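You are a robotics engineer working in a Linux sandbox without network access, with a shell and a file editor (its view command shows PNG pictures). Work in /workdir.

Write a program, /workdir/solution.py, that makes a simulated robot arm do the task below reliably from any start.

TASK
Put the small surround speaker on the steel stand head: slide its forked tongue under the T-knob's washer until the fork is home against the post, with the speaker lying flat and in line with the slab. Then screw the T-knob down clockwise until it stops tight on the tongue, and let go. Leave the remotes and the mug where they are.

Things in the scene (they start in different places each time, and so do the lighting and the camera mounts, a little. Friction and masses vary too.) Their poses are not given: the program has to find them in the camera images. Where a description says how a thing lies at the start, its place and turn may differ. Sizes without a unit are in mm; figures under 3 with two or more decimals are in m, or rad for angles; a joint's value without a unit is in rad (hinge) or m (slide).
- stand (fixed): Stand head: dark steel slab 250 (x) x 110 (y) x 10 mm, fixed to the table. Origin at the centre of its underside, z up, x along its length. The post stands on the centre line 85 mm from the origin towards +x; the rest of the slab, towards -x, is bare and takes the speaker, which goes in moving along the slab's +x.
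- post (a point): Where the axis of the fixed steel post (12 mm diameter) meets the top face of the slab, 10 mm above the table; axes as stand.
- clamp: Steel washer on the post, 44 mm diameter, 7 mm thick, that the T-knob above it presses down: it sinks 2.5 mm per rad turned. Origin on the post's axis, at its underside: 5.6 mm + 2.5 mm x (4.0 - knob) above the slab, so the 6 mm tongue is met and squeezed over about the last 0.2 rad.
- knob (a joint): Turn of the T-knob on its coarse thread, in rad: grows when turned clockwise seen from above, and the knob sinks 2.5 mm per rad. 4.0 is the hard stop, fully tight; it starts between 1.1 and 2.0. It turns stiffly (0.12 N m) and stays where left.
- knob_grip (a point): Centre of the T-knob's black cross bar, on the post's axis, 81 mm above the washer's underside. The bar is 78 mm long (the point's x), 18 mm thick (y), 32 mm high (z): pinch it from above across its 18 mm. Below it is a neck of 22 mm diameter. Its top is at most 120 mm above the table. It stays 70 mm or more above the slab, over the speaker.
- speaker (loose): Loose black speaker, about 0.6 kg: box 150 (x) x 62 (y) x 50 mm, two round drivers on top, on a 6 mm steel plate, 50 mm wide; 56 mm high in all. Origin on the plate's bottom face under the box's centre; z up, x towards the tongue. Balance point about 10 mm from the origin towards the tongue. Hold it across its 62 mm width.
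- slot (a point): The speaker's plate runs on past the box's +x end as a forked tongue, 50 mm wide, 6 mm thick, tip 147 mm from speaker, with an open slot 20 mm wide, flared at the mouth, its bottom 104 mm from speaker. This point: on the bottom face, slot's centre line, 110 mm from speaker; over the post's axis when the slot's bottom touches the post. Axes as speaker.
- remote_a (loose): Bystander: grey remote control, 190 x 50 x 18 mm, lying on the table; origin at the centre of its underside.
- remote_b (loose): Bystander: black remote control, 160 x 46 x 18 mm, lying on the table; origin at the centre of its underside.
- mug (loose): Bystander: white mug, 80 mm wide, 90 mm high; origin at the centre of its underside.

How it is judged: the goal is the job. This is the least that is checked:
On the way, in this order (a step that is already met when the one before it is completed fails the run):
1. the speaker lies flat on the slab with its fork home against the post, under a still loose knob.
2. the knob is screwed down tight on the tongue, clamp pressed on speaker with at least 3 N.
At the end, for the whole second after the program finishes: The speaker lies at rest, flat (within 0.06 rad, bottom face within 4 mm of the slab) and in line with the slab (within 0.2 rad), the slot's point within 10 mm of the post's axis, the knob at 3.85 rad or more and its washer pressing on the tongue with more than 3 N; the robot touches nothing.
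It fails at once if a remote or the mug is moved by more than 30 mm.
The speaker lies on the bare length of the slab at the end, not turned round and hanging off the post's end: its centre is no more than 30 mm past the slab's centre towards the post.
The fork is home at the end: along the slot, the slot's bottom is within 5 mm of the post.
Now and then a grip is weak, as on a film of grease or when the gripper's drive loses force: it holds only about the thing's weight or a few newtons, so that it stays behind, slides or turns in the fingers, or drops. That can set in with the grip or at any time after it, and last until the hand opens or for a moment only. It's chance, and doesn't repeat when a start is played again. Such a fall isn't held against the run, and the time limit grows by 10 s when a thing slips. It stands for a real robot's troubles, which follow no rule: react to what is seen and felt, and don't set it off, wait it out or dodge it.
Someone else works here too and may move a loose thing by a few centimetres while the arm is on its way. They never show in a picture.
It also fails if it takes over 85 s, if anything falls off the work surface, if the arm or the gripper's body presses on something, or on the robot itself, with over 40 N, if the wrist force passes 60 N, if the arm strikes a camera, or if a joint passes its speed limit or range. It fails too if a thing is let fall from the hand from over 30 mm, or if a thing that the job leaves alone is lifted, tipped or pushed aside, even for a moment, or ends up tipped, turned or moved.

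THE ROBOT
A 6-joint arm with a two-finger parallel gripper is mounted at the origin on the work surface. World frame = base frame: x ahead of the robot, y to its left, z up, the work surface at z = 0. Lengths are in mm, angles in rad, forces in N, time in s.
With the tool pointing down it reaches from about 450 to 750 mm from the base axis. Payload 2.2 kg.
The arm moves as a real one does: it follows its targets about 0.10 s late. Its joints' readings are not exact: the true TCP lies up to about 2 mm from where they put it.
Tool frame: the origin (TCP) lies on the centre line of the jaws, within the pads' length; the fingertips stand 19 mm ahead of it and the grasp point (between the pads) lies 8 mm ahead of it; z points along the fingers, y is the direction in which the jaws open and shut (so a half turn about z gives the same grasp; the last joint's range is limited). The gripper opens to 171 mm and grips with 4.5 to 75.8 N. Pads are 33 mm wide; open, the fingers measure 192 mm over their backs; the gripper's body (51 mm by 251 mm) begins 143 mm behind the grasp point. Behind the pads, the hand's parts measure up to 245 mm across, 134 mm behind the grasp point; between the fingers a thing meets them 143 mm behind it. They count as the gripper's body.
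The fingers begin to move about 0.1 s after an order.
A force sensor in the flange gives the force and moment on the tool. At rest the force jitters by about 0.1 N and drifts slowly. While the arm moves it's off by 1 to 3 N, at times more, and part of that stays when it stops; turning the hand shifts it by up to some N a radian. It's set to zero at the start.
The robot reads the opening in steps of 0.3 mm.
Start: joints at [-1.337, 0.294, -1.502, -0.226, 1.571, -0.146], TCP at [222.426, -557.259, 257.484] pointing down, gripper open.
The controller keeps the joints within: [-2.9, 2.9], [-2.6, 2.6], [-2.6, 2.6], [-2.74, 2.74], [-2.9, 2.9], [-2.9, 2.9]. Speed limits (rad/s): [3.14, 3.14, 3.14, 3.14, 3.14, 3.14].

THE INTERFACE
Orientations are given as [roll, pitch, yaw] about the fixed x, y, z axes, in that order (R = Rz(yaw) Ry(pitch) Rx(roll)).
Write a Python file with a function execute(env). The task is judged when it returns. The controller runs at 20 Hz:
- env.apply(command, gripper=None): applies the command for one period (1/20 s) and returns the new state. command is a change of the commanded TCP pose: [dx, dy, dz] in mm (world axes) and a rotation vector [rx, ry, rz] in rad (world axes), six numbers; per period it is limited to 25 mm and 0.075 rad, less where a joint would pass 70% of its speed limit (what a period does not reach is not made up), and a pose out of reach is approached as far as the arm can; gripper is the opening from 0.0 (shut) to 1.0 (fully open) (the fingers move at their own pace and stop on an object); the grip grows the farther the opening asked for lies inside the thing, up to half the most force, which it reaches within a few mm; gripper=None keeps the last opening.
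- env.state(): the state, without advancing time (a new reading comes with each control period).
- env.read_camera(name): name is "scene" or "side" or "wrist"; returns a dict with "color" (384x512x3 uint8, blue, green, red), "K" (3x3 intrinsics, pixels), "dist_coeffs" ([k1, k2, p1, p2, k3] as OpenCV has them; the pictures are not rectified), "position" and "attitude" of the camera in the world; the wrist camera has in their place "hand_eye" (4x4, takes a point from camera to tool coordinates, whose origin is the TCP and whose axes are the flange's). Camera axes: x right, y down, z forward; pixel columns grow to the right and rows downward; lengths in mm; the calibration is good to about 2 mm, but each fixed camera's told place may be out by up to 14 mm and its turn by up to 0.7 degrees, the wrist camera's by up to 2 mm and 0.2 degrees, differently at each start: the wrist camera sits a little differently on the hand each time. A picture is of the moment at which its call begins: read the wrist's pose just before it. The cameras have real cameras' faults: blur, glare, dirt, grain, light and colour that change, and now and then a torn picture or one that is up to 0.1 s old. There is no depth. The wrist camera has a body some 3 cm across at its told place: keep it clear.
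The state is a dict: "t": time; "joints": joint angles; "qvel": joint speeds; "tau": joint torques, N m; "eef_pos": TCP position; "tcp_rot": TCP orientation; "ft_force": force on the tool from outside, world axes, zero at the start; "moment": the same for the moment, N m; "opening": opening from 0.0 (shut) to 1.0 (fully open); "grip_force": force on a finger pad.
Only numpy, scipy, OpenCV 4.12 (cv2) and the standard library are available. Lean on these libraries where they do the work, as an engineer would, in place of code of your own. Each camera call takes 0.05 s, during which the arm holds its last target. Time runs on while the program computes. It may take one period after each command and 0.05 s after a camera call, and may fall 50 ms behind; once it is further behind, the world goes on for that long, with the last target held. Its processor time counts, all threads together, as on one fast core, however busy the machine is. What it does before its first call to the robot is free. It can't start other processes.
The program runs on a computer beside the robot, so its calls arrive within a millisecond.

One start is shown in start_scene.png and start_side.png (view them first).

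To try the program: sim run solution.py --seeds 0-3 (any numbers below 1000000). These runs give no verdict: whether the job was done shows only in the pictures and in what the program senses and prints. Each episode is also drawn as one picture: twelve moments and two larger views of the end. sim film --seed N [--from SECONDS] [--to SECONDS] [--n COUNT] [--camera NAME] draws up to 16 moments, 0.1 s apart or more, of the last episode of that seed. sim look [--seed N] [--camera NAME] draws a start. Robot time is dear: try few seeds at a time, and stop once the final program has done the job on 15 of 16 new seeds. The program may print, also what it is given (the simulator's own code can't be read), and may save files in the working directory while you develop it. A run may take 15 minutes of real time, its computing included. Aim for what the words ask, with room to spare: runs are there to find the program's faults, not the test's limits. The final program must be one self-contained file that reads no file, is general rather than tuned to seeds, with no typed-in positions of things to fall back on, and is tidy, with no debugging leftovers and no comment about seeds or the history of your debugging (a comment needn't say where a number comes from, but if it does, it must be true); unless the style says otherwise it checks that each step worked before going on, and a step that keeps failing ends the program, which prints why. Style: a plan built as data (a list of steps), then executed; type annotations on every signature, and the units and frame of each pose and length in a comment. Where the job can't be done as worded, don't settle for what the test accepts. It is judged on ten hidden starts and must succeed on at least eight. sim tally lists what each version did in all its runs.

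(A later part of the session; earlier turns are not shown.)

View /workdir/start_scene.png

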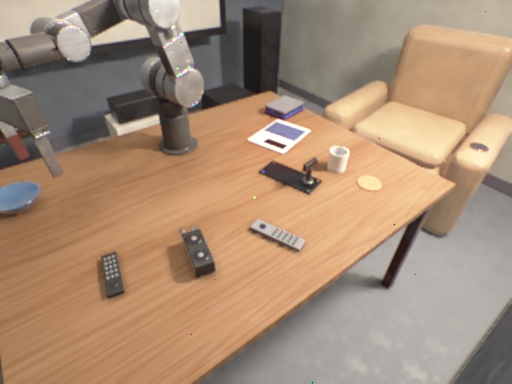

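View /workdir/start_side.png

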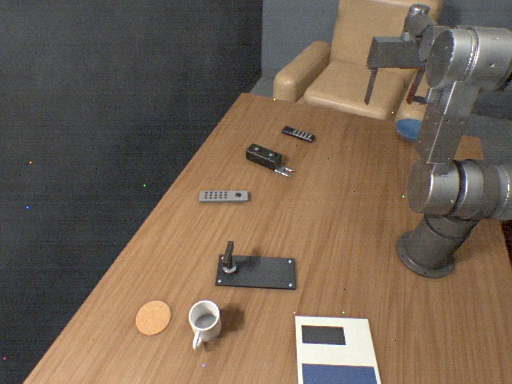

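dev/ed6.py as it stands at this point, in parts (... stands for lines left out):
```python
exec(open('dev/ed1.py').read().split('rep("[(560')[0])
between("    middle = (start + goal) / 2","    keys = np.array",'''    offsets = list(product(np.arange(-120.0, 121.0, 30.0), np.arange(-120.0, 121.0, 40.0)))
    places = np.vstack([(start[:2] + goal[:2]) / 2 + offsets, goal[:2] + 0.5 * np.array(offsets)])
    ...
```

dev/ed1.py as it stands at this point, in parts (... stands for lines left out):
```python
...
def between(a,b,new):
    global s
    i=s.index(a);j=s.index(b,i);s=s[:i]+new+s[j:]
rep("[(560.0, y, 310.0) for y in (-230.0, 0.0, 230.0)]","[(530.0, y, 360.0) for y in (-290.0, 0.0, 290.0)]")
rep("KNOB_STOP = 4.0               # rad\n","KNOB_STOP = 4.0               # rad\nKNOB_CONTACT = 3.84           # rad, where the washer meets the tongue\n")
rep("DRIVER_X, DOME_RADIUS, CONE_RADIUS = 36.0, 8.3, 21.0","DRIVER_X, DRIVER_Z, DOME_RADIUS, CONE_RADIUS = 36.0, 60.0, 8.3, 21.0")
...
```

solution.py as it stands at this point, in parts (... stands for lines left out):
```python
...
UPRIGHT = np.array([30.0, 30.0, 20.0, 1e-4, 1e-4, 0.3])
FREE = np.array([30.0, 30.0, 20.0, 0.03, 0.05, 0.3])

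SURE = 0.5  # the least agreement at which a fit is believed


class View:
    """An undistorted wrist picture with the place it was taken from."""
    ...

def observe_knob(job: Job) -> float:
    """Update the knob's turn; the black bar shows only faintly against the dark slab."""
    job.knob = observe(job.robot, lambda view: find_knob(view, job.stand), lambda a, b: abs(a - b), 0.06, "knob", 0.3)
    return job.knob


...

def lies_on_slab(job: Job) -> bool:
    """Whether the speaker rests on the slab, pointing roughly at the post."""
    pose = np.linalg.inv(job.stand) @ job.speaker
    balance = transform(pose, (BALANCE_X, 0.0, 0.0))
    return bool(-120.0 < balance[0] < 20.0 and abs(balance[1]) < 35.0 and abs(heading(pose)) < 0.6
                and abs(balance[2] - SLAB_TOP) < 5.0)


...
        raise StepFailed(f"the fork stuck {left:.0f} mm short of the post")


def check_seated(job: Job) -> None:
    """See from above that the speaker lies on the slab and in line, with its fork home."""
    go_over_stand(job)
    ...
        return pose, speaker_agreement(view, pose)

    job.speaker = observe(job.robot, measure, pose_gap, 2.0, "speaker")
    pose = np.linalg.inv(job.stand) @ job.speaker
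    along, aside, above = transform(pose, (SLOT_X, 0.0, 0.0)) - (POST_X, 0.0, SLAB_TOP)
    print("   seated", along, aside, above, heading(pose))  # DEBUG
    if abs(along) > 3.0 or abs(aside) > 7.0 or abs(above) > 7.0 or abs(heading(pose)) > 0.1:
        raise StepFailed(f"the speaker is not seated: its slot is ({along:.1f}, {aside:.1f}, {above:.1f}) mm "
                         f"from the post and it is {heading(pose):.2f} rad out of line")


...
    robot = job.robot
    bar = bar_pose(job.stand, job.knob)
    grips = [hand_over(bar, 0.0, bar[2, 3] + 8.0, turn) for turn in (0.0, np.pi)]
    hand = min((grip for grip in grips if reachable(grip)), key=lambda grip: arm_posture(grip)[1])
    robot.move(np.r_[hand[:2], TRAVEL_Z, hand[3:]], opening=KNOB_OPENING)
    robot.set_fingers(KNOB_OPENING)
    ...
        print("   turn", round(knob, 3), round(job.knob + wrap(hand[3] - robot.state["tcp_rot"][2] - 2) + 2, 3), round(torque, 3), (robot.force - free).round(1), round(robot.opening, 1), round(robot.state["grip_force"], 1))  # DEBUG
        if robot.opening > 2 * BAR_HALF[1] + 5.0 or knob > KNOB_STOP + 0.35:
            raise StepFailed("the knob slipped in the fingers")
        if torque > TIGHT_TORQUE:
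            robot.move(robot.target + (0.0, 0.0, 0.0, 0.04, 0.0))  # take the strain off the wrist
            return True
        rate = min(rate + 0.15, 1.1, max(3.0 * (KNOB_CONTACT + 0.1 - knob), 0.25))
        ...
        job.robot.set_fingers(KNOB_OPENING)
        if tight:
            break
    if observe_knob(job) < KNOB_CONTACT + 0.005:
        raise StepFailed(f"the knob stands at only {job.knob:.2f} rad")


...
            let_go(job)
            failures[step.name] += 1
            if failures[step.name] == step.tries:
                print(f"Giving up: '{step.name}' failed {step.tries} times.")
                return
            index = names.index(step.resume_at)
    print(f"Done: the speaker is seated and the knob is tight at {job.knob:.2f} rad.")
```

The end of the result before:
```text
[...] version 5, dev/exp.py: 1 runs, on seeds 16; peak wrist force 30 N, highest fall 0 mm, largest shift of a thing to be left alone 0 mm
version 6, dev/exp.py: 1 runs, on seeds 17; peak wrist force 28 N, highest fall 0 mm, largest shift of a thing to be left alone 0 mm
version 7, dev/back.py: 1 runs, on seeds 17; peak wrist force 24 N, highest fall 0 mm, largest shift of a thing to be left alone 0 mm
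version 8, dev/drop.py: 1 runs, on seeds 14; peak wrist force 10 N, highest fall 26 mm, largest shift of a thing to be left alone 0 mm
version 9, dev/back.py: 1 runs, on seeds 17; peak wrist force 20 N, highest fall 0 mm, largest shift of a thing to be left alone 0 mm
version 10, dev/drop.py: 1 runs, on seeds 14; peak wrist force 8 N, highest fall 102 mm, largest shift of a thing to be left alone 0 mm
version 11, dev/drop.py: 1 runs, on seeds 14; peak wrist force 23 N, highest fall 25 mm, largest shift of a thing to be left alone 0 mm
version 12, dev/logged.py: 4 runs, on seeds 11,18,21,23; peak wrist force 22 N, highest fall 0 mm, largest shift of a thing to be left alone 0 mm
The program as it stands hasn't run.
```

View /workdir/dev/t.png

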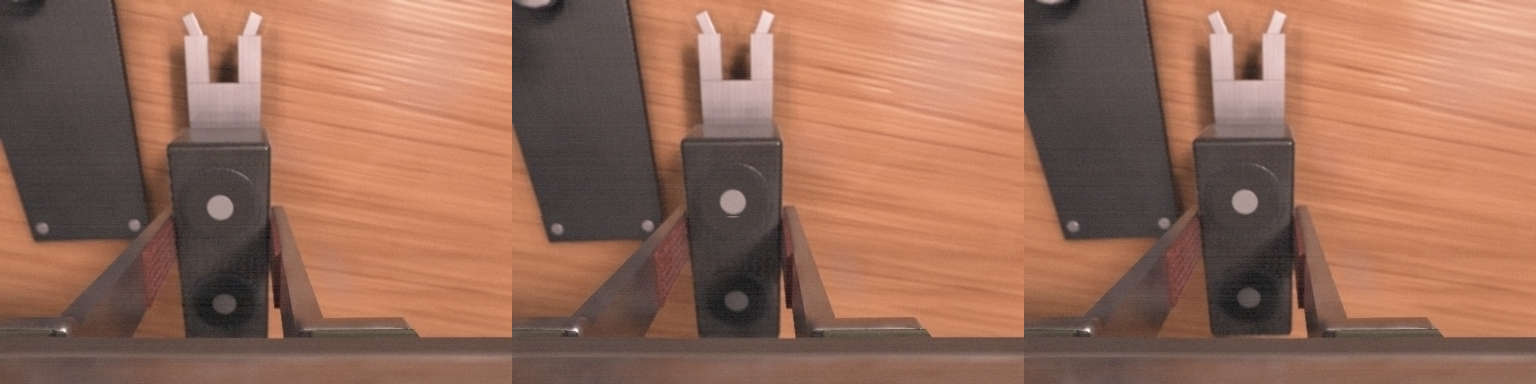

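```bash
cd /workdir; cat > dev/ed7.py <<'E'
exec(open('dev/ed1.py').read().split('rep("[(560')[0])
rep('''        if torque > TIGHT_TORQUE:
''','''        if torque > TIGHT_TORQUE and knob < KNOB_CONTACT + 0.04:
            raise StepFailed(f"the knob jammed at {knob:.2f} rad, before it could squeeze the tongue")
        if torque > TIGHT_TORQUE:
''')
rep("    if observe_knob(job) < KNOB_CONTACT + 0.005:\n        raise StepFailed(f\"the knob stands at only {job.knob:.2f} rad\")",
"    if observe_knob(job) < KNOB_CONTACT - KNOB_READING_ERROR or not tight:\n        raise StepFailed(f\"the knob is not tight: it stands at {job.knob:.2f} rad\")")
rep("lambda a, b: abs(a - b), 0.06, \"knob\", 0.3)","lambda a, b: abs(a - b),\n                       KNOB_READING_ERROR, \"knob\", sure=0.3)")
rep("SURE = 0.5  # the least agreement at which a fit is believed\n","SURE = 0.5                 # the least agreement at which a fit is believed\nKNOB_READING_ERROR = 0.06  # rad; the bar's sides can be mistaken for the edges of its top\n")
rep('''    hand = min((grip for grip in grips if reachable(grip)), key=lambda grip: arm_posture(grip)[1])''',
'''    hand = min((grip for grip in grips if arm_posture(grip)[1] > -LAST_JOINT), key=lambda grip: arm_posture(grip)[1])''')
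rep('''print(f"Giving up: '{step.name}' failed {step.tries} times.")''','''print(f"Giving up: '{step.name}' failed {step.tries} times, last because {reason}.")''')
rep('''    print(f"Done: the speaker is seated and the knob is tight at {job.knob:.2f} rad.")''','''    along, aside, _ = slot_offset(job)
    print(f"Done: slot {np.hypot(along, aside):.1f} mm from the post's axis, knob tight at about {job.knob:.2f} rad.")''')
rep('''    pose = np.linalg.inv(job.stand) @ job.speaker
    along, aside, above = transform(pose, (SLOT_X, 0.0, 0.0)) - (POST_X, 0.0, SLAB_TOP)
    print("   seated", along, aside, above, heading(pose))  # DEBUG
    if abs(along) > 3.0 or abs(aside) > 7.0 or abs(above) > 7.0 or abs(heading(pose)) > 0.1:''','''    along, aside, above = slot_offset(job)
    skew = wrap(heading(job.speaker) - heading(job.stand))
    if abs(along) > 3.0 or abs(aside) > 7.0 or abs(above) > 7.0 or abs(skew) > 0.1:''')
rep("it is {heading(pose):.2f} rad","it is {skew:.2f} rad")
rep("def check_seated(",'''def slot_offset(job: Job) -> Array:
    """The slot's point as seen from the foot of the post (mm, stand axes)."""
    return transform(np.linalg.inv(job.stand) @ job.speaker, (SLOT_X, 0.0, 0.0)) - (POST_X, 0.0, SLAB_TOP)


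def check_seated(''')
open('dev/solution_debug.py','w').write(s)
s=''.join(l for l in s.splitlines(True) if '# DEBUG' not in l)
open('solution.py','w').write(s)
E
python3 dev/ed7.py; cat solution.py | sed -n '1,420p'
```

```bash
cd /workdir; sleep 1; sed -n '421,$p' solution.py; awk 'length>120{print FILENAME": "FNR": "length}' solution.py
cat > dev/margins.py <<'E'
import sys; sys.path.insert(0,'/workdir')
import pickle,glob
from solution import *
for f in sorted(glob.glob('data/r_*')):
    shots,_=pickle.load(open(f,'rb'));V=[View(c,s) for s,c in shots[:4]]
    st=fit_stand(V[3],find_stand(V[:3])[0])[0]
    w=circle_edge(POST_X,0,SLAB_TOP+18,22,40,0);d=[round(sum(edge_support(v,p,w) for v in V[:3]),2) for p in(st,st@level_pose(yaw=np.pi))]
    T=np.arange(.96,4.1,.03);m=[]
    for s,c in shots[3:]:
        if np.hypot(*(s['eef_pos']-transform(st,(-15,0,0)))[:2])<6 and s['eef_pos'][2]>150:
            v=View(c,s);S=np.array([edge_support(v,bar_pose(st,t),BAR_EDGES) for t in T]);k=T[S.argmax()]
            if k<3: m.append(f"{S.max():.2f}>{S[abs(T-k)>.35].max():.2f}")
    print(f[7:15],'post end',d,'bar',m[-2:])
E
python3 dev/margins.py
```

```text
"""Slide the speaker's fork under the stand's T-knob and screw the knob down.

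Units: mm, rad, N, N m, s. The world frame is the robot's base frame (z up, table at z = 0).
A `Pose` is a 4x4 matrix taking points from a thing's own frame to the world, unless a comment
names another frame. A `Hand` is [x, y, z, yaw, tilt]: the TCP in the world, the heading of the
tool's x axis (not wrapped, so that it fixes the last joint's angle) and the lean of the
downward-pointing hand towards that heading.

Everything is found with the wrist camera: template matching on top-down views gives a rough
pose, and fitting the thing's edges to the picture gives the fine one.
"""
from __future__ import annotations

from dataclasses import dataclass, field
from itertools import product
from typing import Any, Callable

import cv2
import numpy as np
from scipy.ndimage import maximum_filter
from scipy.optimize import least_squares
from scipy.spatial.transform import Rotation

Array = np.ndarray
Pose = np.ndarray
Hand = np.ndarray

# Robot (mm; tool frame where a direction is meant).
PERIOD = 0.05                 # s
FULL_OPENING = 171.0
FINGERTIP = 19.0              # ahead of the TCP
SHOULDER_HEIGHT, FOREARM, WRIST_OFFSET, WRIST_TO_TCP = 319.2, 222.4, 87.5, 298.6
ELBOW_SPAN = (182.0, 590.0)   # usable distances from joint 2 to joint 4
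EASY_SPAN = 196.0             # the least such distance that leaves room for corrections
LAST_JOINT = 2.82             # rad, usable range to either side
TRAVEL_Z = 165.0              # world; TCP height at which the fingertips clear everything
SURVEY = [(530.0, y, 360.0) for y in (-290.0, 0.0, 290.0)]  # world; TCP stops that cover the reach
AREA = (230.0, -620.0, 860.0, 620.0)                        # world; x, y from and x, y to

# Stand (mm, stand frame).
SLAB_HALF, SLAB_TOP, POST_X = (125.0, 55.0), 10.0, 85.0
WASHER_RADIUS = 22.0
BAR_HALF = (39.0, 9.0, 16.0)
KNOB_PITCH = 2.5              # mm per rad
KNOB_STOP = 4.0               # rad
KNOB_CONTACT = 3.84           # rad, where the washer meets the tongue

# Speaker (mm, speaker frame).
BOX_HALF, BOX_TOP = (75.0, 31.0), 56.0
DRIVER_X, DRIVER_Z, DOME_RADIUS, CONE_RADIUS = 36.0, 60.0, 8.3, 21.0
DRIVERS = np.array([(-DRIVER_X, 0.0, DRIVER_Z), (DRIVER_X, 0.0, DRIVER_Z)])
BALANCE_X, SLOT_X, TIP_X = 10.0, 110.0, 147.0

# Mug (mm).
MUG_RADIUS, MUG_HEIGHT, MUG_HANDLE_RADIUS = 40.0, 90.0, 72.0

# How the job is done (mm).
HOME_X = POST_X - SLOT_X                             # stand frame; speaker's origin when home
STAGING_X = POST_X - WASHER_RADIUS - TIP_X - 12.0    # stand frame; the same, before sliding in
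GRIP_Z = 25.0 + FINGERTIP     # speaker frame; TCP height that keeps the fingertips over a remote
LOOK_OPENING, SPEAKER_OPENING, GRIP_OPENING, KNOB_OPENING = 125.0, 86.0, 50.0, 46.0
LOW_CARRY, HIGH_CARRY = 38.0, 135.0                  # world; height of the carried speaker's plate
FIRM_GRIP = 15.0              # N
TIGHT_TORQUE = 1.1            # N m


class StepFailed(Exception):
    """A step did not have the effect it should have; the message says why."""


# ---------------------------------------------------------------------------- geometry

def wrap(angle: float, period: float = 2 * np.pi) -> float:
    return (angle + period / 2) % period - period / 2


def make_pose(position: Any, rotation: Rotation) -> Pose:
    pose = np.eye(4)
    pose[:3, :3], pose[:3, 3] = rotation.as_matrix(), position
    return pose


def level_pose(x: float = 0.0, y: float = 0.0, z: float = 0.0, yaw: float = 0.0) -> Pose:
    return make_pose((x, y, z), Rotation.from_rotvec((0.0, 0.0, yaw)))


def tool_pose(state: dict[str, Any]) -> Pose:
    return make_pose(state["eef_pos"], Rotation.from_euler("xyz", state["tcp_rot"]))


def transform(pose: Pose, points: Any) -> Array:
    return np.asarray(points) @ pose[:3, :3].T + pose[:3, 3]


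def heading(pose: Pose) -> float:
    return float(np.arctan2(pose[1, 0], pose[0, 0]))


def slope(pose: Pose) -> float:
    """Angle (rad) between a pose's z axis and the vertical."""
    return float(np.arccos(np.clip(pose[2, 2], -1.0, 1.0)))


def box(x: tuple[float, float], y: tuple[float, float], z: tuple[float, float]) -> Array:
    return np.array(list(product(x, y, z)))


def pose_gap(a: Pose, b: Pose) -> float:
    """How far (mm) two poses of a thing differ, taken at the points where the speaker has its drivers."""
    return float(np.linalg.norm(transform(a, DRIVERS) - transform(b, DRIVERS), axis=1).max())


def hand_rotation(hand: Hand) -> Rotation:
    return Rotation.from_euler("xyz", (np.pi, hand[4], hand[3]))


def hand_over(pose: Pose, x: float, z: float, turn: float = 0.0, tilt: float = 0.0) -> Hand:
    """The hand above a thing's x axis (x in its frame, z in the world), last joint within pi."""
    hand = np.array([*transform(pose, (x, 0.0, 0.0))[:2], z, heading(pose) + turn, tilt])
    last_joint = arm_posture(hand)[1]
    hand[3] += last_joint - wrap(last_joint)
    return hand


def arm_posture(hands: Array) -> tuple[Array, Array]:
    """Distance from joint 2 to joint 4 (mm) and last joint's angle (rad) for hands (..., 5)."""
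    x, y, z, yaw, tilt = np.moveaxis(hands, -1, 0)
    x = x + WRIST_TO_TCP * np.sin(tilt) * np.cos(yaw)
    y = y + WRIST_TO_TCP * np.sin(tilt) * np.sin(yaw)
    radius = np.sqrt(np.maximum(x * x + y * y - WRIST_OFFSET ** 2, 1.0))
    first_joint = np.arctan2(y, x) - np.arctan2(WRIST_OFFSET, radius)
    lean = tilt * np.cos(yaw - first_joint)
    rise = z + WRIST_TO_TCP * np.cos(tilt) + FOREARM * np.sin(lean) - SHOULDER_HEIGHT
    return np.hypot(radius - FOREARM * np.cos(lean), rise), first_joint - yaw


def reachable(hands: Array) -> Array:
    span, last_joint = arm_posture(hands)
    return (span > ELBOW_SPAN[0]) & (span < ELBOW_SPAN[1]) & (np.abs(last_joint) < LAST_JOINT)


# ---------------------------------------------------------------------------- vision
# An edge model has one row per edge point, in the thing's frame: x, y, z (mm), the outward
# normal's x and y, and +1 or -1 if the inside is the brighter or darker side (0: either).

def circle_edge(x: float, y: float, z: float, radius: float, count: int, inside: int) -> Array:
    angles = np.linspace(0.0, 2 * np.pi, count, endpoint=False)
    return np.array([(x + radius * c, y + radius * s, z, c, s, inside)
                     for c, s in zip(np.cos(angles), np.sin(angles))])


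def line_edge(start: tuple[float, float], end: tuple[float, float], z: float, count: int) -> Array:
    dx, dy = np.subtract(end, start) / np.hypot(*np.subtract(end, start))
    return np.array([(x, y, z, dy, -dx, 0) for x, y in np.linspace(start, end, count + 2)[1:-1]])


def rectangle_edge(half_x: float, half_y: float, z: float, spacing: float) -> Array:
    corners = [(half_x, -half_y), (half_x, half_y), (-half_x, half_y), (-half_x, -half_y)]
    return np.vstack([line_edge(a, b, z, int(np.hypot(*np.subtract(a, b)) / spacing))
                      for a, b in zip(corners, corners[1:] + corners[:1])])


DOME_EDGES = [circle_edge(x, 0.0, DRIVER_Z, DOME_RADIUS, 32, 1) for x in (-DRIVER_X, DRIVER_X)]
DRIVER_EDGES = np.vstack(DOME_EDGES + [circle_edge(x, 0.0, DRIVER_Z, CONE_RADIUS - 0.3, 16, -1)
                                       for x in (-DRIVER_X, DRIVER_X)])
TONGUE_EDGES = np.vstack([line_edge((95.0, y), (133.0, y), 6.0, 8) for y in (-25.0, 25.0)]
                         + [line_edge((104.0, y), (133.0, y), 6.0, 7) for y in (-10.0, 10.0)]
                         + [line_edge((104.0, -10.0), (104.0, 10.0), 6.0, 4)])
SPEAKER_EDGES = np.vstack([DRIVER_EDGES, TONGUE_EDGES])
STAND_EDGES = np.vstack([rectangle_edge(SLAB_HALF[0] - 0.5, SLAB_HALF[1] - 0.5, SLAB_TOP, 7.0)]
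                        + [circle_edge(x, y, SLAB_TOP + 1.5, 5.2, 16, 0)  # the bolt heads
                           for x, y in product((-112.0, 112.0), (-42.0, 42.0))])
MUG_EDGES = np.vstack([circle_edge(0.0, 0.0, MUG_HEIGHT, MUG_RADIUS, 40, 1),
                       circle_edge(0.0, 0.0, MUG_HEIGHT, MUG_RADIUS - 5.0, 40, -1)])
BAR_EDGES = rectangle_edge(BAR_HALF[0] - 0.5, BAR_HALF[1] - 0.5, BAR_HALF[2], 2.5)

# How far a fit may stray from its guess: x, y, z (mm) and turns about x, y, z (rad), own frame.
LEVEL = np.array([30.0, 30.0, 0.01, 1e-4, 1e-4, 0.3])
UPRIGHT = np.array([30.0, 30.0, 20.0, 1e-4, 1e-4, 0.3])
FREE = np.array([30.0, 30.0, 20.0, 0.03, 0.05, 0.3])

SURE = 0.5                 # the least agreement at which a fit is believed
KNOB_READING_ERROR = 0.06  # rad; the bar's sides can be mistaken for the edges of its top


class View:
    """An undistorted wrist picture with the place it was taken from."""

    def __init__(self, shot: dict[str, Any], state: dict[str, Any]) -> None:
        self.matrix = np.asarray(shot["K"], float)
        self.tool: Pose = tool_pose(state)
        self.from_world: Pose = np.linalg.inv(self.tool @ shot["hand_eye"])  # world to camera
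        color = cv2.undistort(shot["color"], self.matrix, np.asarray(shot["dist_coeffs"]))
        logs = np.log(cv2.GaussianBlur(color.astype(np.float32), (0, 0), 0.7) + 20.0)
        self.light = cv2.transform(logs, np.full((1, 3), 1 / 3))
        self.warmth = logs[..., 2] - logs[..., 0]  # high on wood, lit or shaded; low on the things
        self.clear = np.zeros(self.light.shape, np.uint8)  # 1 where the hand isn't in the way
        self.clear[3:-3, 3:-3] = 1
        gap = state["opening"] * FULL_OPENING / 2
        self.paint(self.clear, self.tool, box((-25.0, 18.5), (-125.0, 125.0), (-135.0, -135.0)), 0)
        for side in (-1.0, 1.0):
            finger = box((-18.5, 18.5), (side * (gap - 2), side * (gap + 13)), (-135.0, FINGERTIP + 2))
            self.paint(self.clear, self.tool, finger, 0)

    def project(self, pose: Pose, points: Array) -> Array:
        """Pixels of points given in the frame of `pose`."""
        rays = transform(self.from_world @ pose, points) @ self.matrix.T
        return rays[..., :2] / np.maximum(rays[..., 2:], 1.0)

    def paint(self, image: Array, pose: Pose, corners: Array, value: float) -> None:
        """Fill the outline of a convex solid whose corners are given in the frame of `pose`."""
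        cv2.fillConvexPoly(image, cv2.convexHull(self.project(pose, corners).astype(np.int32)), value)

    def top_down(self, image: Array, z: float, cell: float, area: tuple[float, ...] = AREA) -> Array:
        """The image laid on the plane at height z; columns run along world x, rows along y."""
        grid = np.array([[cell, 0, area[0]], [0, cell, area[1]], [0, 0, z], [0, 0, 1]])
        size = (int((area[2] - area[0]) / cell), int((area[3] - area[1]) / cell))
        return cv2.warpPerspective(image, self.matrix @ self.from_world[:3] @ grid, size,
                                   flags=cv2.INTER_LINEAR | cv2.WARP_INVERSE_MAP)

    def not_wood(self) -> Array:
        """0 on the table, rising to 1 on things of another colour."""
        wood = np.median(self.warmth[self.clear > 0])
        return np.clip((0.75 - cv2.GaussianBlur(self.warmth, (0, 0), 1.0) / wood) / 0.3, 0.0, 1.0)

    def edge_profiles(self, pose: Pose, edges: Array, reach: int) -> tuple[Array, Array, Array]:
        """Pixels and normals of edge points, and the edge strength at -reach..reach px across them.

        The strength is NaN for points that are out of sight.
        """
        pixels = self.project(pose, edges[:, :3])
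        along = self.project(pose, edges[:, :3] + edges[:, [4, 3, 3]] * (-1.0, 1.0, 0.0)) - pixels
        normals = along[:, ::-1] * (-1.0, 1.0) / np.linalg.norm(along, axis=1, keepdims=True)
        offsets = np.arange(-reach - 1, reach + 2)
        where = (pixels[:, None] + offsets[:, None] * normals[:, None]).astype(np.float32)
        light, warmth, clear = (cv2.remap(image, where, None, cv2.INTER_LINEAR)
                                for image in (self.light, self.warmth, self.clear))
        fall, change = light[:, :-2] - light[:, 2:], warmth[:, :-2] - warmth[:, 2:]
        strength = np.where(edges[:, 5:] == 0, np.hypot(fall, 1.5 * change), fall * edges[:, 5:])
        return pixels, normals, np.where(clear.all(axis=1, keepdims=True), strength, np.nan)


def fit_edges(view: View, edges: Array, guess: Pose, freedom: Array,
              reaches: tuple[int, ...] = (7, 4, 3)) -> Pose:
    """Refine a pose, in rounds that each look for the edges within a reach (px)."""

    def moved(change: Array) -> Pose:
        change = change * freedom
        return guess @ make_pose(change[:3], Rotation.from_rotvec(change[3:]))

    def misfit(change: Array, points: Array, found: Array, normals: Array, weights: Array) -> Array:
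        across = np.sum((view.project(moved(change), points) - found) * normals, axis=1)
        return np.r_[across * weights, change]

    change = np.zeros(6)
    for reach in reaches:
        pixels, normals, strength = view.edge_profiles(moved(change), edges, reach)
        strength = np.nan_to_num(strength)
        nearness = np.exp(-0.5 * (np.arange(1 - reach, reach) / reach) ** 2)
        peak = np.argmax(strength[:, 1:-1] * nearness, axis=1) + 1
        before, top, after = (strength[np.arange(len(edges)), peak + i] for i in (-1, 0, 1))
        used = (top > 0.05) & (top >= before) & (top >= after)
        if used.sum() < 20:
            break
        shift = peak - reach + 0.5 * (after - before) / np.maximum(2 * top - before - after, 1e-6)
        found = pixels + shift[:, None] * normals
        change = least_squares(misfit, change, loss="cauchy", f_scale=0.12 * reach, max_nfev=8, xtol=1e-3, ftol=1e-3,
                               args=(edges[used, :3], found[used], normals[used], np.minimum(top[used] / 0.15, 1.0))).x
    return moved(change)


def agreement(view: View, pose: Pose, edges: Array) -> float:
    """The share of a model's points that lie on an edge, out of those in sight (at least half)."""
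    strength = view.edge_profiles(pose, edges, 3)[2]
    strength = strength[~np.isnan(strength[:, 0])]
    on_edge = (np.abs(strength.argmax(axis=1) - 3) <= 1) & (strength.max(axis=1) > 0.08)
    return float(on_edge.sum() / max(len(strength), len(edges) / 2))


def speaker_agreement(view: View, pose: Pose) -> float:
    return min(agreement(view, pose, dome) for dome in DOME_EDGES)


def edge_support(view: View, pose: Pose, edges: Array) -> float:
    """Mean edge strength (capped, 0..1) along a model's points; those out of sight count as 0."""
    strength = np.nan_to_num(view.edge_profiles(pose, edges, 1)[2])
    return float(np.clip(strength.max(axis=1) / 0.3, 0.0, 1.0).mean())


def peaks(score: Array, spacing: int, count: int) -> list[tuple[int, int]]:
    """Rows and columns of the highest positive local maxima."""
    rows, columns = np.nonzero((score == maximum_filter(score, spacing)) & (score > 0))
    order = np.argsort(-score[rows, columns])[:count]
    return list(zip(rows[order], columns[order]))


def find_speaker(view: View, area: tuple[float, ...] = AREA, facing: float | None = None) -> tuple[Pose, float]:
    """Search a world area for the pair of drivers; returns the pose and its agreement.

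    Which way the speaker points is told by the tongue, unless its rough heading `facing` is known.
    """
    cell = 1.5  # mm
    radius = np.hypot(*np.mgrid[-11:12, -11:12]) * cell
    dome = np.clip((DOME_RADIUS - radius) / 2 + 0.5, 0.0, 1.0).astype(np.float32)
    picture = cv2.copyMakeBorder(view.top_down(view.light, DRIVER_Z, cell, area), *[11] * 4, cv2.BORDER_REPLICATE)
    score = cv2.matchTemplate(picture, dome, cv2.TM_CCOEFF_NORMED) * view.top_down(view.clear, DRIVER_Z, cell, area)
    spots = [(np.array([area[0] + c * cell, area[1] + r * cell]), score[r, c]) for r, c in peaks(score, 15, 16)]
    pairs = [(min(sa, sb), a, b) for i, (a, sa) in enumerate(spots) for b, sb in spots[:i]
             if abs(np.linalg.norm(a - b) - 2 * DRIVER_X) < 8.0 and min(sa, sb) > 0.5]
    poses = [fit_edges(view, DRIVER_EDGES, level_pose(*(a + b) / 2, yaw=np.arctan2(*(a - b)[::-1])), UPRIGHT, (5, 3))
             for _, a, b in sorted(pairs, key=lambda pair: -pair[0])[:3]]
    if not poses:
        return np.eye(4), 0.0
    pose = max(poses, key=lambda p: speaker_agreement(view, p) + agreement(view, p, DRIVER_EDGES))
    pose = max((pose, pose @ level_pose(yaw=np.pi)),
               key=lambda p: edge_support(view, p, TONGUE_EDGES) if facing is None else np.cos(heading(p) - facing))
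    pose = fit_edges(view, SPEAKER_EDGES, pose, FREE, (4, 3))
    return pose, speaker_agreement(view, pose)


def merge(views: list[View], images: list[Array], z: float, cell: float) -> Array:
    """Mean of the views' images on the plane at height z; 0 where no view sees it."""
    seen = sum(view.top_down(view.clear.astype(np.float32), z, cell) for view in views)
    total = sum(view.top_down(image * view.clear, z, cell) for view, image in zip(views, images))
    return total / np.maximum(seen, 0.5)


def fit_stand(view: View, guess: Pose) -> tuple[Pose, float]:
    pose = fit_edges(view, STAND_EDGES, guess, LEVEL)
    return pose, agreement(view, pose, STAND_EDGES)


def find_stand(views: list[View]) -> tuple[Pose, float]:
    """Search for a slab-sized patch that isn't wood; the post's end is the one with more detail."""
    cell = 4.0  # mm
    things = merge(views, [view.not_wood() for view in views], SLAB_TOP, cell)
    ys, xs = np.mgrid[-40:41, -40:41] * cell
    yaws = np.linspace(-np.pi / 2, np.pi / 2, 48, endpoint=False)
    scores = []
    for yaw in yaws:
        outside = np.maximum(np.abs(xs * np.cos(yaw) + ys * np.sin(yaw)) - SLAB_HALF[0],
                             np.abs(ys * np.cos(yaw) - xs * np.sin(yaw)) - SLAB_HALF[1])
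        slab, rim = outside < 0, (outside > 0) & (outside < 16)
        scores.append(cv2.filter2D(things, -1, slab / slab.sum() - rim / rim.sum(), borderType=cv2.BORDER_CONSTANT))
    fits = []
    for row, column in peaks(np.max(scores, axis=0), 25, 2):
        yaw = yaws[np.argmax([score[row, column] for score in scores])]
        guess = level_pose(AREA[0] + column * cell, AREA[1] + row * cell, yaw=yaw)
        nearest = min(views, key=lambda view: np.linalg.norm(view.tool[:2, 3] - guess[:2, 3]))
        fits.append(fit_stand(nearest, guess))
    pose, share = max(fits, key=lambda fit: fit[1], default=(np.eye(4), 0.0))
    washer = circle_edge(POST_X, 0.0, SLAB_TOP + 18.0, WASHER_RADIUS, 40, 0)
    return max((pose, pose @ level_pose(yaw=np.pi)),
               key=lambda p: sum(edge_support(view, p, washer) for view in views)), share


def bar_pose(stand: Pose, knob: float) -> Pose:
    """The centre of the knob's bar; at knob = 0 the bar would lie along the slab."""
    return stand @ level_pose(POST_X, 0.0, SLAB_TOP + 5.6 + 81.0 + KNOB_PITCH * (KNOB_STOP - knob), -knob)


def find_knob(view: View, stand: Pose) -> tuple[float, float]:
    """The knob's turn (rad) and its agreement; the bar tells it, as it travels less than half a turn."""
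    turns = np.arange(KNOB_STOP + 0.1 - np.pi, KNOB_STOP + 0.1, 0.03)
    knob = max(turns, key=lambda turn: edge_support(view, bar_pose(stand, turn), BAR_EDGES))
    pose = fit_edges(view, BAR_EDGES, bar_pose(stand, knob), np.array([3.0, 3.0, 2.0, 1e-4, 1e-4, 0.3]), (4, 3))
    return knob + wrap(heading(stand) - heading(pose) - knob, np.pi), agreement(view, pose, BAR_EDGES)


# ---------------------------------------------------------------------------- route planning

MAP_CELL = 4.0  # mm
# Outline of the speaker and of the fingers on it (mm, speaker frame).
CARRIED = np.vstack([rectangle_edge(*BOX_HALF, BOX_TOP, 20.0)[:, :3],
                     box((-BOX_HALF[0], BOX_HALF[0]), (-BOX_HALF[1], BOX_HALF[1]), (BOX_TOP,)),
                     box((BALANCE_X - 17.0, BALANCE_X + 17.0), (-43.0, 43.0), (BOX_TOP,)),
                     box((100.0, 125.0, TIP_X), (-25.0, 0.0, 25.0), (0.0,))])


@dataclass(frozen=True)
class Obstacles:
    """What the carried speaker must keep away from; places are x + iy in the world (mm)."""
    clearance: Array      # distance (mm) from each MAP_CELL of AREA to anything lying on the table
    post: complex
    mug: complex | None   # None if it could not be made out


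def find_mug(views: list[View]) -> complex | None:
    """Search for the mug's rim, a thin white ring."""
    cell = 2.0  # mm
    off_rim = np.abs(np.hypot(*np.mgrid[-24:25, -24:25]) * cell - (MUG_RADIUS - 2.5))
    rim, beside = off_rim < 2.5, (off_rim > 3.5) & (off_rim < 8.5)
    best, place = 0.4, None
    for view in views:
        white = view.light - view.warmth / 2
        white = view.top_down((white - np.median(white)) * view.clear, MUG_HEIGHT, cell)
        score = cv2.filter2D(white, -1, rim / rim.sum() - beside / beside.sum())
        for row, column in peaks(score, 25, 3):
            pose = fit_edges(view, MUG_EDGES, level_pose(AREA[0] + column * cell, AREA[1] + row * cell), LEVEL, (3,))
            share = agreement(view, pose, MUG_EDGES)
            if share > best:
                best, place = share, complex(*pose[:2, 3])
    return place


def find_obstacles(views: list[View], stand: Pose, speaker: Pose) -> Obstacles:
    """Map whatever is not wood, stand or speaker."""
    images = [view.not_wood() for view in views]
    for view, image in zip(views, images):
        view.paint(image, speaker, box((-85.0, 85.0), (-41.0, 41.0), (0.0, DRIVER_Z)), 0.0)
        view.paint(image, speaker, box((0.0, TIP_X + 10), (-35.0, 35.0), (0.0, 6.0)), 0.0)
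        view.paint(image, stand, box((-135.0, 135.0), (-65.0, 65.0), (0.0, SLAB_TOP)), 0.0)
        view.paint(image, stand, box((POST_X - 45, POST_X + 45), (-45.0, 45.0), (0.0, 125.0)), 0.0)
    taken = (merge(views, images, 9.0, MAP_CELL) > 0.6).astype(np.uint8)
    taken = cv2.morphologyEx(taken, cv2.MORPH_OPEN, np.ones((3, 3), np.uint8))
    return Obstacles(cv2.distanceTransform(1 - taken, cv2.DIST_L2, 5) * MAP_CELL,
                     complex(*transform(stand, (POST_X, 0.0, 0.0))[:2]), find_mug(views))


def plan_route(start: Hand, goal: Hand, outline: Array, obstacles: Obstacles) -> tuple[list[Hand], bool]:
```

```text
    """The roomiest level route by one via point, and whether it keeps clear of the tall things.

    `outline` is CARRIED seen from the TCP (mm; x along the hand's heading, z up).
    """
    offsets = list(product(np.arange(-120.0, 121.0, 30.0), np.arange(-120.0, 121.0, 40.0)))
    places = np.vstack([(start[:2] + goal[:2]) / 2 + offsets, goal[:2] + 0.5 * np.array(offsets)])
    turned = ((0.5, 0.5), (0, 0), (1, 1), (0, 1), (0, 0.5), (0.5, 1))  # share of the turn on reaching and leaving it
    routes = [[start, *(np.r_[place, (start + share * (goal - start))[2:]] for share in shares), goal]
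              for place, shares in product(places, turned)]
    keys = np.array(routes)
    hands = np.concatenate([np.linspace(keys[:, i], keys[:, i + 1], 14, axis=1) for i in range(3)], axis=1)
    points = (hands[..., :1] + 1j * hands[..., 1:2]
              + np.exp(1j * hands[..., 3:4]) * (outline[:, 0] + 1j * outline[:, 1]))
    rows = np.clip(np.round((points.imag - AREA[1]) / MAP_CELL).astype(int), 0, obstacles.clearance.shape[0] - 1)
    columns = np.clip(np.round((points.real - AREA[0]) / MAP_CELL).astype(int), 0, obstacles.clearance.shape[1] - 1)
    tall = np.abs(points - obstacles.post) - np.where(CARRIED[:, 2] > 0, BAR_HALF[0] + 2.0, WASHER_RADIUS)
    mapped = obstacles.clearance[rows, columns]
    if obstacles.mug is None:  # then anything on the map may be the mug
        to_mug = mapped - (MUG_HANDLE_RADIUS - MUG_RADIUS)
    else:
        to_mug = np.abs(points - obstacles.mug) - MUG_HANDLE_RADIUS
    tall = np.minimum(tall, to_mug).min(axis=2)
    room = np.minimum(tall, mapped.min(axis=2))
    clear = tall.min(axis=1) > min(6.0, tall[0, 0] - 1.0, tall[0, -1] - 1.0)
    travel = np.abs(np.diff(points, axis=1)).max(axis=2)
    unease = 20.0 * np.maximum(1.0 - room / 45.0, 0.0) ** 2 + 0.5 * np.maximum(EASY_SPAN - arm_posture(hands)[0], 0.0)
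    cost = (travel * (1.0 + unease[:, 1:])).sum(axis=1)
    best = int(np.argmin(cost + 1e4 * ~clear + 1e5 * (~reachable(hands)).sum(axis=1)))
    return routes[best][1:], bool(clear[best])


# ---------------------------------------------------------------------------- robot

class Robot:
    """Moves the hand through `Hand` targets and reads its sensors."""

    def __init__(self, env: Any) -> None:
        self.env = env
        self.state: dict[str, Any] = env.state()
        self.target: Hand = np.array([*self.state["eef_pos"], self.state["tcp_rot"][2], 0.0])

    @property
    def force(self) -> Array:
        """Force on the tool (N, world axes), including the sensor's wandering offset."""
        return np.asarray(self.state["ft_force"])

    @property
    def tool(self) -> Pose:
        return tool_pose(self.state)

    @property
    def opening(self) -> float:
        """Gap between the pads (mm)."""
        return self.state["opening"] * FULL_OPENING

    def step(self, hand: Hand, opening: float | None = None) -> None:
        """Command a target (and a gap between the pads, mm) for one period."""
        turn = (hand_rotation(hand) * hand_rotation(self.target).inv()).as_rotvec()
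        self.state = self.env.apply(np.r_[hand[:3] - self.target[:3], turn],
                                    None if opening is None else opening / FULL_OPENING)
        self.target = np.array(hand, float)

    def wait(self, seconds: float) -> Array:
        """Hold still; returns the mean force (N) over the last periods."""
        forces = []
        for _ in range(round(seconds / PERIOD)):
            self.step(self.target)
            forces.append(self.force)
        return np.mean(forces[-3:], axis=0)

    def move(self, goal: Hand, speed: float = 330.0, turn_speed: float = 1.3, opening: float | None = None,
             watch: Callable[[], None] | None = None) -> None:
        """Go straight to a goal (peak speeds in mm/s and rad/s); `watch` is called every period."""
        start, change = self.target, goal - self.target
        if not change.any():
            return
        distance, turn = np.linalg.norm(change[:3]), np.linalg.norm(change[3:])
        seconds = max(1.5 * distance / speed, 1.5 * turn / turn_speed, np.sqrt(distance / 250.0), np.sqrt(turn))
        for u in np.linspace(0.0, 1.0, int(seconds / PERIOD) + 2)[1:]:
            self.step(start + change * u * u * (3 - 2 * u), opening)
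            if watch:
                watch()

    def settle(self, tolerance: float = 1.0) -> None:
        """Come to rest, and take out the sag between target and reading (tolerance in mm)."""
        self.wait(0.3)
        for _ in range(3):
            shift = self.target[:3] - self.state["eef_pos"]
            turn = (hand_rotation(self.target) * Rotation.from_euler("xyz", self.state["tcp_rot"]).inv()).as_rotvec()
            if max(np.linalg.norm(shift), 200.0 * np.linalg.norm(turn)) < tolerance:
                break
            for _ in range(3):
                self.state = self.env.apply(np.r_[shift, turn] * 0.28)
            self.wait(0.2)

    def travel(self, goal: Hand, opening: float | None = None) -> None:
        """Take the empty hand to a goal at TRAVEL_Z or above, rising clear of things first."""
        if self.target[2] < TRAVEL_Z - 1.0:
            self.move(np.r_[self.target[:2], TRAVEL_Z, self.target[3:]])
        self.move(goal, opening=opening)
        self.settle(4.0)

    def set_fingers(self, opening: float) -> None:
        """Ask for a gap (mm) and wait until the fingers stand still."""
        gaps = []
        while len(gaps) < 6 or (abs(gaps[-1] - gaps[-3]) > 0.35 and len(gaps) < 50):
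            self.step(self.target, opening)
            gaps.append(self.opening)

    def lower(self, z: float, speed: float, limit: float) -> bool:
        """Go down to TCP height z (speed in mm/s); stops and returns True if pushed up by `limit` N."""
        free = self.wait(0.15)[2]
        rate = 0.0  # mm/s
        while self.target[2] > z:
            left = self.target[2] - z
            rate = min(rate + speed / 6, speed, 10.0 + 4.0 * left)
            self.step(self.target - (0.0, 0.0, min(rate * PERIOD, left + 1e-6), 0.0, 0.0))
            if self.force[2] - free > limit:
                self.step(self.target + (0.0, 0.0, rate * 2 * PERIOD, 0.0, 0.0))
                return True
        return False

    def look(self) -> View:
        state = self.env.state()
        view = View(self.env.read_camera("wrist"), state)
        self.state = self.env.state()
        return view


def give_way(force: Array, slack: float) -> Array:
    """The shift (mm per period) that relieves the part of a force (N) beyond `slack`."""
    return np.clip(0.02 * (force - np.clip(force, -slack, slack)), -0.5, 0.5)


# ---------------------------------------------------------------------------- the job

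@dataclass
class Job:
    """The robot and what it knows."""
    robot: Robot
    stand: Pose = field(default_factory=lambda: np.eye(4))
    speaker: Pose = field(default_factory=lambda: np.eye(4))  # where it was last seen
    held: Pose | None = None         # the speaker in the tool frame, while it is gripped
    backwards: bool = False          # gripped with the tool's x axis away from the tongue
    knob: float = 0.0                # rad
    obstacles: Obstacles | None = None


def observe(robot: Robot, measure: Callable[[View], tuple[Any, float]], gap: Callable[[Any, Any], float],
            tolerance: float, what: str, sure: float = SURE) -> Any:
    """Measure until two pictures agree, as a single one may be torn or stale."""
    results = []
    for _ in range(5):
        result, share = measure(robot.look())
        if share > sure:
            if any(gap(result, other) < tolerance for other in results):
                return result
            results.append(result)
    raise StepFailed(f"cannot make out the {what}")


def around_speaker(job: Job, reach: float) -> tuple[float, ...]:
    """The world area within a reach (mm) of where the speaker was last seen."""
    x, y = job.speaker[:2, 3]
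    return (x - reach, y - reach, x + reach, y + reach)


def track_speaker(job: Job) -> Pose:
    """Update the speaker's pose from close by, where its tongue may be out of sight."""
    area, facing = around_speaker(job, 120.0), heading(job.speaker)
    job.speaker = observe(job.robot, lambda view: find_speaker(view, area, facing), pose_gap, 2.0, "speaker")
    return job.speaker


def observe_knob(job: Job) -> float:
    """Update the knob's turn; the black bar shows only faintly against the dark slab."""
    job.knob = observe(job.robot, lambda view: find_knob(view, job.stand), lambda a, b: abs(a - b),
                       KNOB_READING_ERROR, "knob", sure=0.3)
    return job.knob


def go_over_stand(job: Job) -> None:
    """Put the camera over the slab, so that its top face makes its outline."""
    job.robot.travel(hand_over(job.stand, -15.0, TRAVEL_Z), LOOK_OPENING)


def survey(job: Job) -> None:
    """Look over the table for the stand, the speaker and what else is in the way."""
    views = []
    for stop in SURVEY:
        job.robot.travel(np.array([*stop, 0.0, 0.0]), FULL_OPENING)
        views.append(job.robot.look())
    job.stand, stand_share = find_stand(views)
    job.speaker, speaker_share = max((find_speaker(view) for view in views), key=lambda fit: fit[1])
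    if min(stand_share, speaker_share) < SURE:
        raise StepFailed("cannot find the " + ("stand" if stand_share < speaker_share else "speaker"))
    job.obstacles = find_obstacles(views, job.stand, job.speaker)


def measure_stand(job: Job) -> None:
    go_over_stand(job)
    job.stand = observe(job.robot, lambda view: fit_stand(view, job.stand), pose_gap, 1.0, "stand")


def grip_tilt(job: Job) -> float:
    """The least lean (rad, towards the tongue) that reaches the speaker and the way onto the slab."""

    def strain(tilt: float) -> float:
        hands = np.array([hand_over(job.stand, STAGING_X - 10.0, SLAB_TOP + GRIP_Z, 0.0, tilt),
                          hand_over(job.speaker, BALANCE_X, GRIP_Z, 0.0, tilt)])
        return abs(tilt) + np.maximum(EASY_SPAN - arm_posture(hands)[0], 0.0).max()

    return float(min(np.arange(-5, 14) * 0.03, key=strain))


def grip_hand(job: Job) -> Hand:
    """The hand at the speaker's balance point."""
    z, tilt = transform(job.speaker, (BALANCE_X, 0.0, GRIP_Z))[2], grip_tilt(job)
    return hand_over(job.speaker, BALANCE_X, z, *((np.pi, -tilt) if job.backwards else (0.0, tilt)))


def choose_grip_side(job: Job) -> None:
    """Keep the camera over the tongue unless the last joint can't turn that far."""
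    last_joint = arm_posture(hand_over(job.speaker, BALANCE_X, GRIP_Z, 0.0, grip_tilt(job)))[1]
    job.backwards = bool(abs(last_joint) > LAST_JOINT - 0.06)


def locate_speaker(job: Job) -> None:
    """See the whole speaker from above its last known place, from higher up if need be."""
    facing = heading(job.speaker) if lies_on_slab(job) else None  # the knob may hide the tongue
    choose_grip_side(job)
    for z, reach in ((TRAVEL_Z + 15.0, 170.0), (SURVEY[0][2], 350.0)):
        job.robot.travel(hand_over(job.speaker, -10.0, z, np.pi * job.backwards), LOOK_OPENING)
        area = around_speaker(job, reach)
        if find_speaker(job.robot.look(), area)[1] > SURE:
            break
    job.speaker = observe(job.robot, lambda view: find_speaker(view, area, facing), pose_gap, 3.0, "speaker")


def grasp_speaker(job: Job) -> None:
    """Close in on the speaker, looking again on the way in case it has been moved."""
    robot = job.robot
    choose_grip_side(job)
    for _ in range(3):
        hand, expected = grip_hand(job), job.speaker
        if not reachable(hand):
            raise StepFailed("the speaker is out of reach")
        robot.move(np.r_[hand[:2], robot.target[2], hand[3:]], opening=SPEAKER_OPENING)
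        robot.set_fingers(SPEAKER_OPENING)
        robot.move(hand + (0.0, 0.0, 50.0, 0.0, 0.0))
        robot.settle(2.0)
        if pose_gap(track_speaker(job), expected) < 6.0:
            break
    hand, expected = grip_hand(job), job.speaker
    robot.move(np.r_[hand[:2], robot.target[2], hand[3:]])
    if robot.lower(hand[2], 70.0, 10.0):
        raise StepFailed("the fingers met something on the way down")
    robot.settle()
    if pose_gap(track_speaker(job), expected) > 6.0:
        raise StepFailed("the speaker has moved")
    robot.set_fingers(GRIP_OPENING)
    if abs(robot.opening - 2 * BOX_HALF[1]) > 4.0 or robot.state["grip_force"] < FIRM_GRIP:
        raise StepFailed("the fingers have no firm hold on the speaker")
    job.held = np.linalg.inv(robot.tool) @ track_speaker(job)


def check_hold(job: Job) -> None:
    """Fail if the drivers have shifted in the picture; a second picture must confirm it."""
    for _ in range(2):
        view = job.robot.look()
        job.speaker = view.tool @ job.held
        pose = fit_edges(view, DRIVER_EDGES, job.speaker, UPRIGHT, (6, 3))
        shift = np.linalg.norm(view.project(pose, DRIVERS) - view.project(job.speaker, DRIVERS), axis=1).max()  # px
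        if speaker_agreement(view, pose) > SURE and shift < 3.0:
            return
    raise StepFailed("the speaker slipped in the fingers")


def hold_watch(job: Job) -> Callable[[], None]:
    """A check for every period of a move with the speaker in the hand."""
    robot = job.robot
    free, last_look = robot.force, robot.state["t"]

    def watch() -> None:
        nonlocal last_look
        if robot.state["grip_force"] < FIRM_GRIP:
            raise StepFailed("the grip on the speaker gave way")
        if np.linalg.norm(robot.force - free) > 30.0:
            raise StepFailed("the speaker ran into something")
        if robot.state["t"] - last_look > 0.4:
            check_hold(job)
            last_look = robot.state["t"]

    return watch


def hand_for(job: Job, speaker: Pose) -> Hand:
    """The hand, leaning as it does now, that puts the held speaker at a level pose."""
    now = job.robot.target
    held = make_pose((0.0, 0.0, 0.0), hand_rotation(now * (0, 0, 0, 0, 1))) @ job.held
    flat = level_pose(*held[:3, 3], heading(held))
    hand = speaker @ np.linalg.inv(flat)
    return hand_over(hand, 0.0, hand[2, 3], 0.0, now[4])


def lies_on_slab(job: Job) -> bool:
    """Whether the speaker rests on the slab, pointing roughly at the post."""
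    pose = np.linalg.inv(job.stand) @ job.speaker
    balance = transform(pose, (BALANCE_X, 0.0, 0.0))
    return bool(-120.0 < balance[0] < 20.0 and abs(balance[1]) < 35.0 and abs(heading(pose)) < 0.6
                and abs(balance[2] - SLAB_TOP) < 5.0)


def carry_speaker(job: Job) -> None:
    """Bring the speaker over the slab's bare end, low and round the bystanders if there is room."""
    robot = job.robot
    watch = hold_watch(job)
    staging = job.stand @ level_pose(STAGING_X, 0.0, SLAB_TOP + 5.0)
    goal = hand_for(job, staging)
    if job.backwards:  # as nearly in line as the last joint allows
        last_joint = arm_posture(goal)[1]
        goal[3] += last_joint - np.clip(last_joint, 0.05 - LAST_JOINT, LAST_JOINT - 0.05)
    if lies_on_slab(job) and not job.backwards:
        robot.move(robot.target + (0.0, 0.0, 2.0, 0.0, 0.0))
        overlap = max((np.linalg.inv(job.stand) @ job.speaker)[0, 3] - STAGING_X, 0.0)
        robot.move(robot.target - np.r_[overlap * job.speaker[:2, 0], 0.0, 0.0, 0.0], 90.0, watch=watch)
    else:
        rise = np.array([0.0, 0.0, LOW_CARRY - transform(job.speaker, (BALANCE_X, 0.0, 0.0))[2], 0.0, 0.0])
        start = robot.target + rise
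        outline = transform(level_pose(yaw=-start[3]) @ level_pose(*-start[:3]) @ job.speaker, CARRIED)
        route, clear = plan_route(start, np.r_[goal[:2], start[2], goal[3:]], outline, job.obstacles)
        extra = np.array([0.0, 0.0, 0.0 if clear else HIGH_CARRY - LOW_CARRY, 0.0, 0.0])
        robot.move(start + extra, 120.0, watch=watch)
        check_hold(job)
        for hand in route:
            robot.move(hand + extra, 220.0, 1.2, watch=watch)
    robot.move(goal, 90.0, watch=watch)
    robot.settle()
    check_hold(job)


def set_down(job: Job) -> None:
    """Lower the speaker until it touches the slab."""
    if not job.robot.lower(job.robot.target[2] - 13.0, 10.0, 4.0):
        raise StepFailed("the speaker did not meet the slab")
    check_hold(job)


def let_go(job: Job) -> None:
    """Put down what is still held, open the fingers and rise."""
    robot = job.robot
    if job.held is not None:
        robot.set_fingers(GRIP_OPENING)
        if robot.opening > 2 * BOX_HALF[1] - 4.0:
            aloft = (robot.tool @ job.held)[2, 3] > SLAB_TOP + 4.0
            robot.lower(GRIP_Z - 3.0, 14.0 if aloft else 5.0, 3.5)
        job.speaker, job.held = robot.tool @ job.held, None
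    if robot.opening < SPEAKER_OPENING - 5.0:
        robot.set_fingers(min(robot.opening + 26.0, SPEAKER_OPENING))
    robot.move(np.r_[robot.target[:2], max(robot.target[2], TRAVEL_Z), robot.target[3:]])


def square_grip(job: Job) -> None:
    """Grip afresh on the slab if the speaker was picked up backwards or aslant."""
    if job.backwards or slope(job.speaker) > 0.035:
        let_go(job)
        locate_speaker(job)
        grasp_speaker(job)
        carry_speaker(job)
        set_down(job)


def slide_home(job: Job) -> None:
    """Skim the fork over the slab until the post stops it, giving way sideways and upwards."""
    robot = job.robot
    axes = job.stand[:3, :3]
    home = hand_for(job, job.stand @ level_pose(HOME_X, 0.0, SLAB_TOP))
    robot.step(robot.target + (0.0, 0.0, 1.3, 0.0, 0.0))
    free = robot.wait(0.3)
    rate = 0.0  # mm/s
    while True:
        left = (home[:3] - robot.state["eef_pos"]) @ axes[:, 0]
        force = (robot.force - free) @ axes
        if force[0] < (-7.0 if left < 4.0 else -11.0) or left < -6.0:
            break
        rate = min(rate + 4.0, 20.0, max(2.5 * left - 5.0, 6.0))
        robot.step(robot.target + np.r_[axes @ np.r_[rate * PERIOD, give_way(force[1:], 3.0)], 0.0, 0.0])
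    robot.step(robot.target - np.r_[axes[:, 0] * (0.5 + rate * 2 * PERIOD), 0.0, 0.0])
    if left > 5.0:
        raise StepFailed(f"the fork stuck {left:.0f} mm short of the post")


def slot_offset(job: Job) -> Array:
    """The slot's point as seen from the foot of the post (mm, stand axes)."""
    return transform(np.linalg.inv(job.stand) @ job.speaker, (SLOT_X, 0.0, 0.0)) - (POST_X, 0.0, SLAB_TOP)


def check_seated(job: Job) -> None:
    """See from above that the speaker lies on the slab and in line, with its fork home."""
    go_over_stand(job)

    def measure(view: View) -> tuple[Pose, float]:
        pose, _ = find_speaker(view, around_speaker(job, 150.0), heading(job.speaker))
        pose = fit_edges(view, DRIVER_EDGES, level_pose(*pose[:3, 3], heading(pose)), UPRIGHT)
        return pose, speaker_agreement(view, pose)

    job.speaker = observe(job.robot, measure, pose_gap, 2.0, "speaker")
    along, aside, above = slot_offset(job)
    skew = wrap(heading(job.speaker) - heading(job.stand))
    if abs(along) > 3.0 or abs(aside) > 7.0 or abs(above) > 7.0 or abs(skew) > 0.1:
        raise StepFailed(f"the speaker is not seated: its slot is ({along:.1f}, {aside:.1f}, {above:.1f}) mm "
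                         f"from the post and it is {skew:.2f} rad out of line")


def turn_knob(job: Job) -> bool:
    """Pinch the bar and turn it clockwise; True once it stops tight, False if the wrist runs out."""
    robot = job.robot
    bar = bar_pose(job.stand, job.knob)
    grips = [hand_over(bar, 0.0, bar[2, 3] + 8.0, turn) for turn in (0.0, np.pi)]
    hand = min((grip for grip in grips if arm_posture(grip)[1] > -LAST_JOINT), key=lambda grip: arm_posture(grip)[1])
    robot.move(np.r_[hand[:2], TRAVEL_Z, hand[3:]], opening=KNOB_OPENING)
    robot.set_fingers(KNOB_OPENING)
    robot.settle()
    if robot.lower(hand[2], 70.0, 10.0):
        raise StepFailed("the fingers met something on the way down to the knob")
    free, free_torque = robot.wait(0.2), robot.state["moment"][2]
    robot.set_fingers(0.0)
    if abs(robot.opening - 2 * BAR_HALF[1]) > 4.0:
        raise StepFailed("the fingers did not close on the knob's bar")
    rate = 0.0  # rad/s
    while arm_posture(robot.target)[1] < LAST_JOINT:
        knob = job.knob + hand[3] - robot.target[3]
        torque = robot.state["moment"][2] - free_torque
        if robot.opening > 2 * BAR_HALF[1] + 5.0 or knob > KNOB_STOP + 0.35:
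            raise StepFailed("the knob slipped in the fingers")
        if torque > TIGHT_TORQUE and knob < KNOB_CONTACT + 0.04:
            raise StepFailed(f"the knob jammed at {knob:.2f} rad, before it could squeeze the tongue")
        if torque > TIGHT_TORQUE:
            robot.move(robot.target + (0.0, 0.0, 0.0, 0.04, 0.0))  # take the strain off the wrist
            return True
        rate = min(rate + 0.15, 1.1, max(3.0 * (KNOB_CONTACT + 0.1 - knob), 0.25))
        turn = rate * PERIOD
        robot.step(robot.target + np.r_[give_way(robot.force - free, 4.0) - (0.0, 0.0, KNOB_PITCH * turn), -turn, 0.0])
    return False


def tighten_knob(job: Job) -> None:
    """Screw the knob down, with a second grip if need be, and see that it stays down on the tongue."""
    for _ in range(2):
        go_over_stand(job)
        observe_knob(job)
        tight = turn_knob(job)
        job.robot.set_fingers(KNOB_OPENING)
        if tight:
            break
    if observe_knob(job) < KNOB_CONTACT - KNOB_READING_ERROR or not tight:
        raise StepFailed(f"the knob is not tight: it stands at {job.knob:.2f} rad")


@dataclass(frozen=True)
class Step:
    name: str
    run: Callable[[Job], None]   # raises StepFailed unless it worked
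    resume_at: str               # the step to go on from after a failure
    tries: int


PLAN = [
    Step("survey", survey, "survey", 2),
    Step("measure stand", measure_stand, "survey", 2),
    Step("locate speaker", locate_speaker, "survey", 2),
    Step("grasp speaker", grasp_speaker, "locate speaker", 4),
    Step("carry speaker", carry_speaker, "locate speaker", 4),
    Step("set down", set_down, "locate speaker", 3),
    Step("square grip", square_grip, "locate speaker", 3),
    Step("slide home", slide_home, "locate speaker", 3),
    Step("let go", let_go, "locate speaker", 1),
    Step("check seated", check_seated, "locate speaker", 3),
    Step("tighten knob", tighten_knob, "tighten knob", 3),
    Step("check still seated", check_seated, "check still seated", 2),
]


def execute(env: Any) -> None:
    job = Job(Robot(env))
    names = [step.name for step in PLAN]
    failures = dict.fromkeys(names, 0)
    index = 0
    while index < len(PLAN):
        step = PLAN[index]
        try:
            step.run(job)
            index += 1
        except StepFailed as reason:
            print(f"{job.robot.state['t']:.1f} s, {step.name}: {reason}")
            let_go(job)
            failures[step.name] += 1
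            if failures[step.name] == step.tries:
                print(f"Giving up: '{step.name}' failed {step.tries} times, last because {reason}.")
                return
            index = names.index(step.resume_at)
    along, aside, _ = slot_offset(job)
    print(f"Done: slot {np.hypot(along, aside):.1f} mm from the post's axis, knob tight at about {job.knob:.2f} rad.")
27094a59 post end [1.42, 0.22] bar ['0.77>0.39', '0.78>0.39']
2dedd92d post end [1.12, 0.11] bar ['0.52>0.24', '0.52>0.25']
481efa34 post end [1.33, 0.16] bar ['0.91>0.45', '0.92>0.45']
66097129 post end [2.12, 0.21] bar ['0.72>0.37', '0.72>0.37']
97cce0c9 post end [1.28, 0.08] bar ['0.78>0.36', '0.76>0.37']
a3354743 post end [1.14, 0.07] bar ['0.66>0.42', '0.66>0.42']
a9c61bda post end [1.35, 0.18] bar ['0.83>0.40', '0.83>0.39']
d39a1409 post end [2.2, 0.17] bar ['0.87>0.38', '0.87>0.38']
f4dd4924 post end [1.34, 0.12] bar ['0.89>0.43', '0.90>0.44']
```

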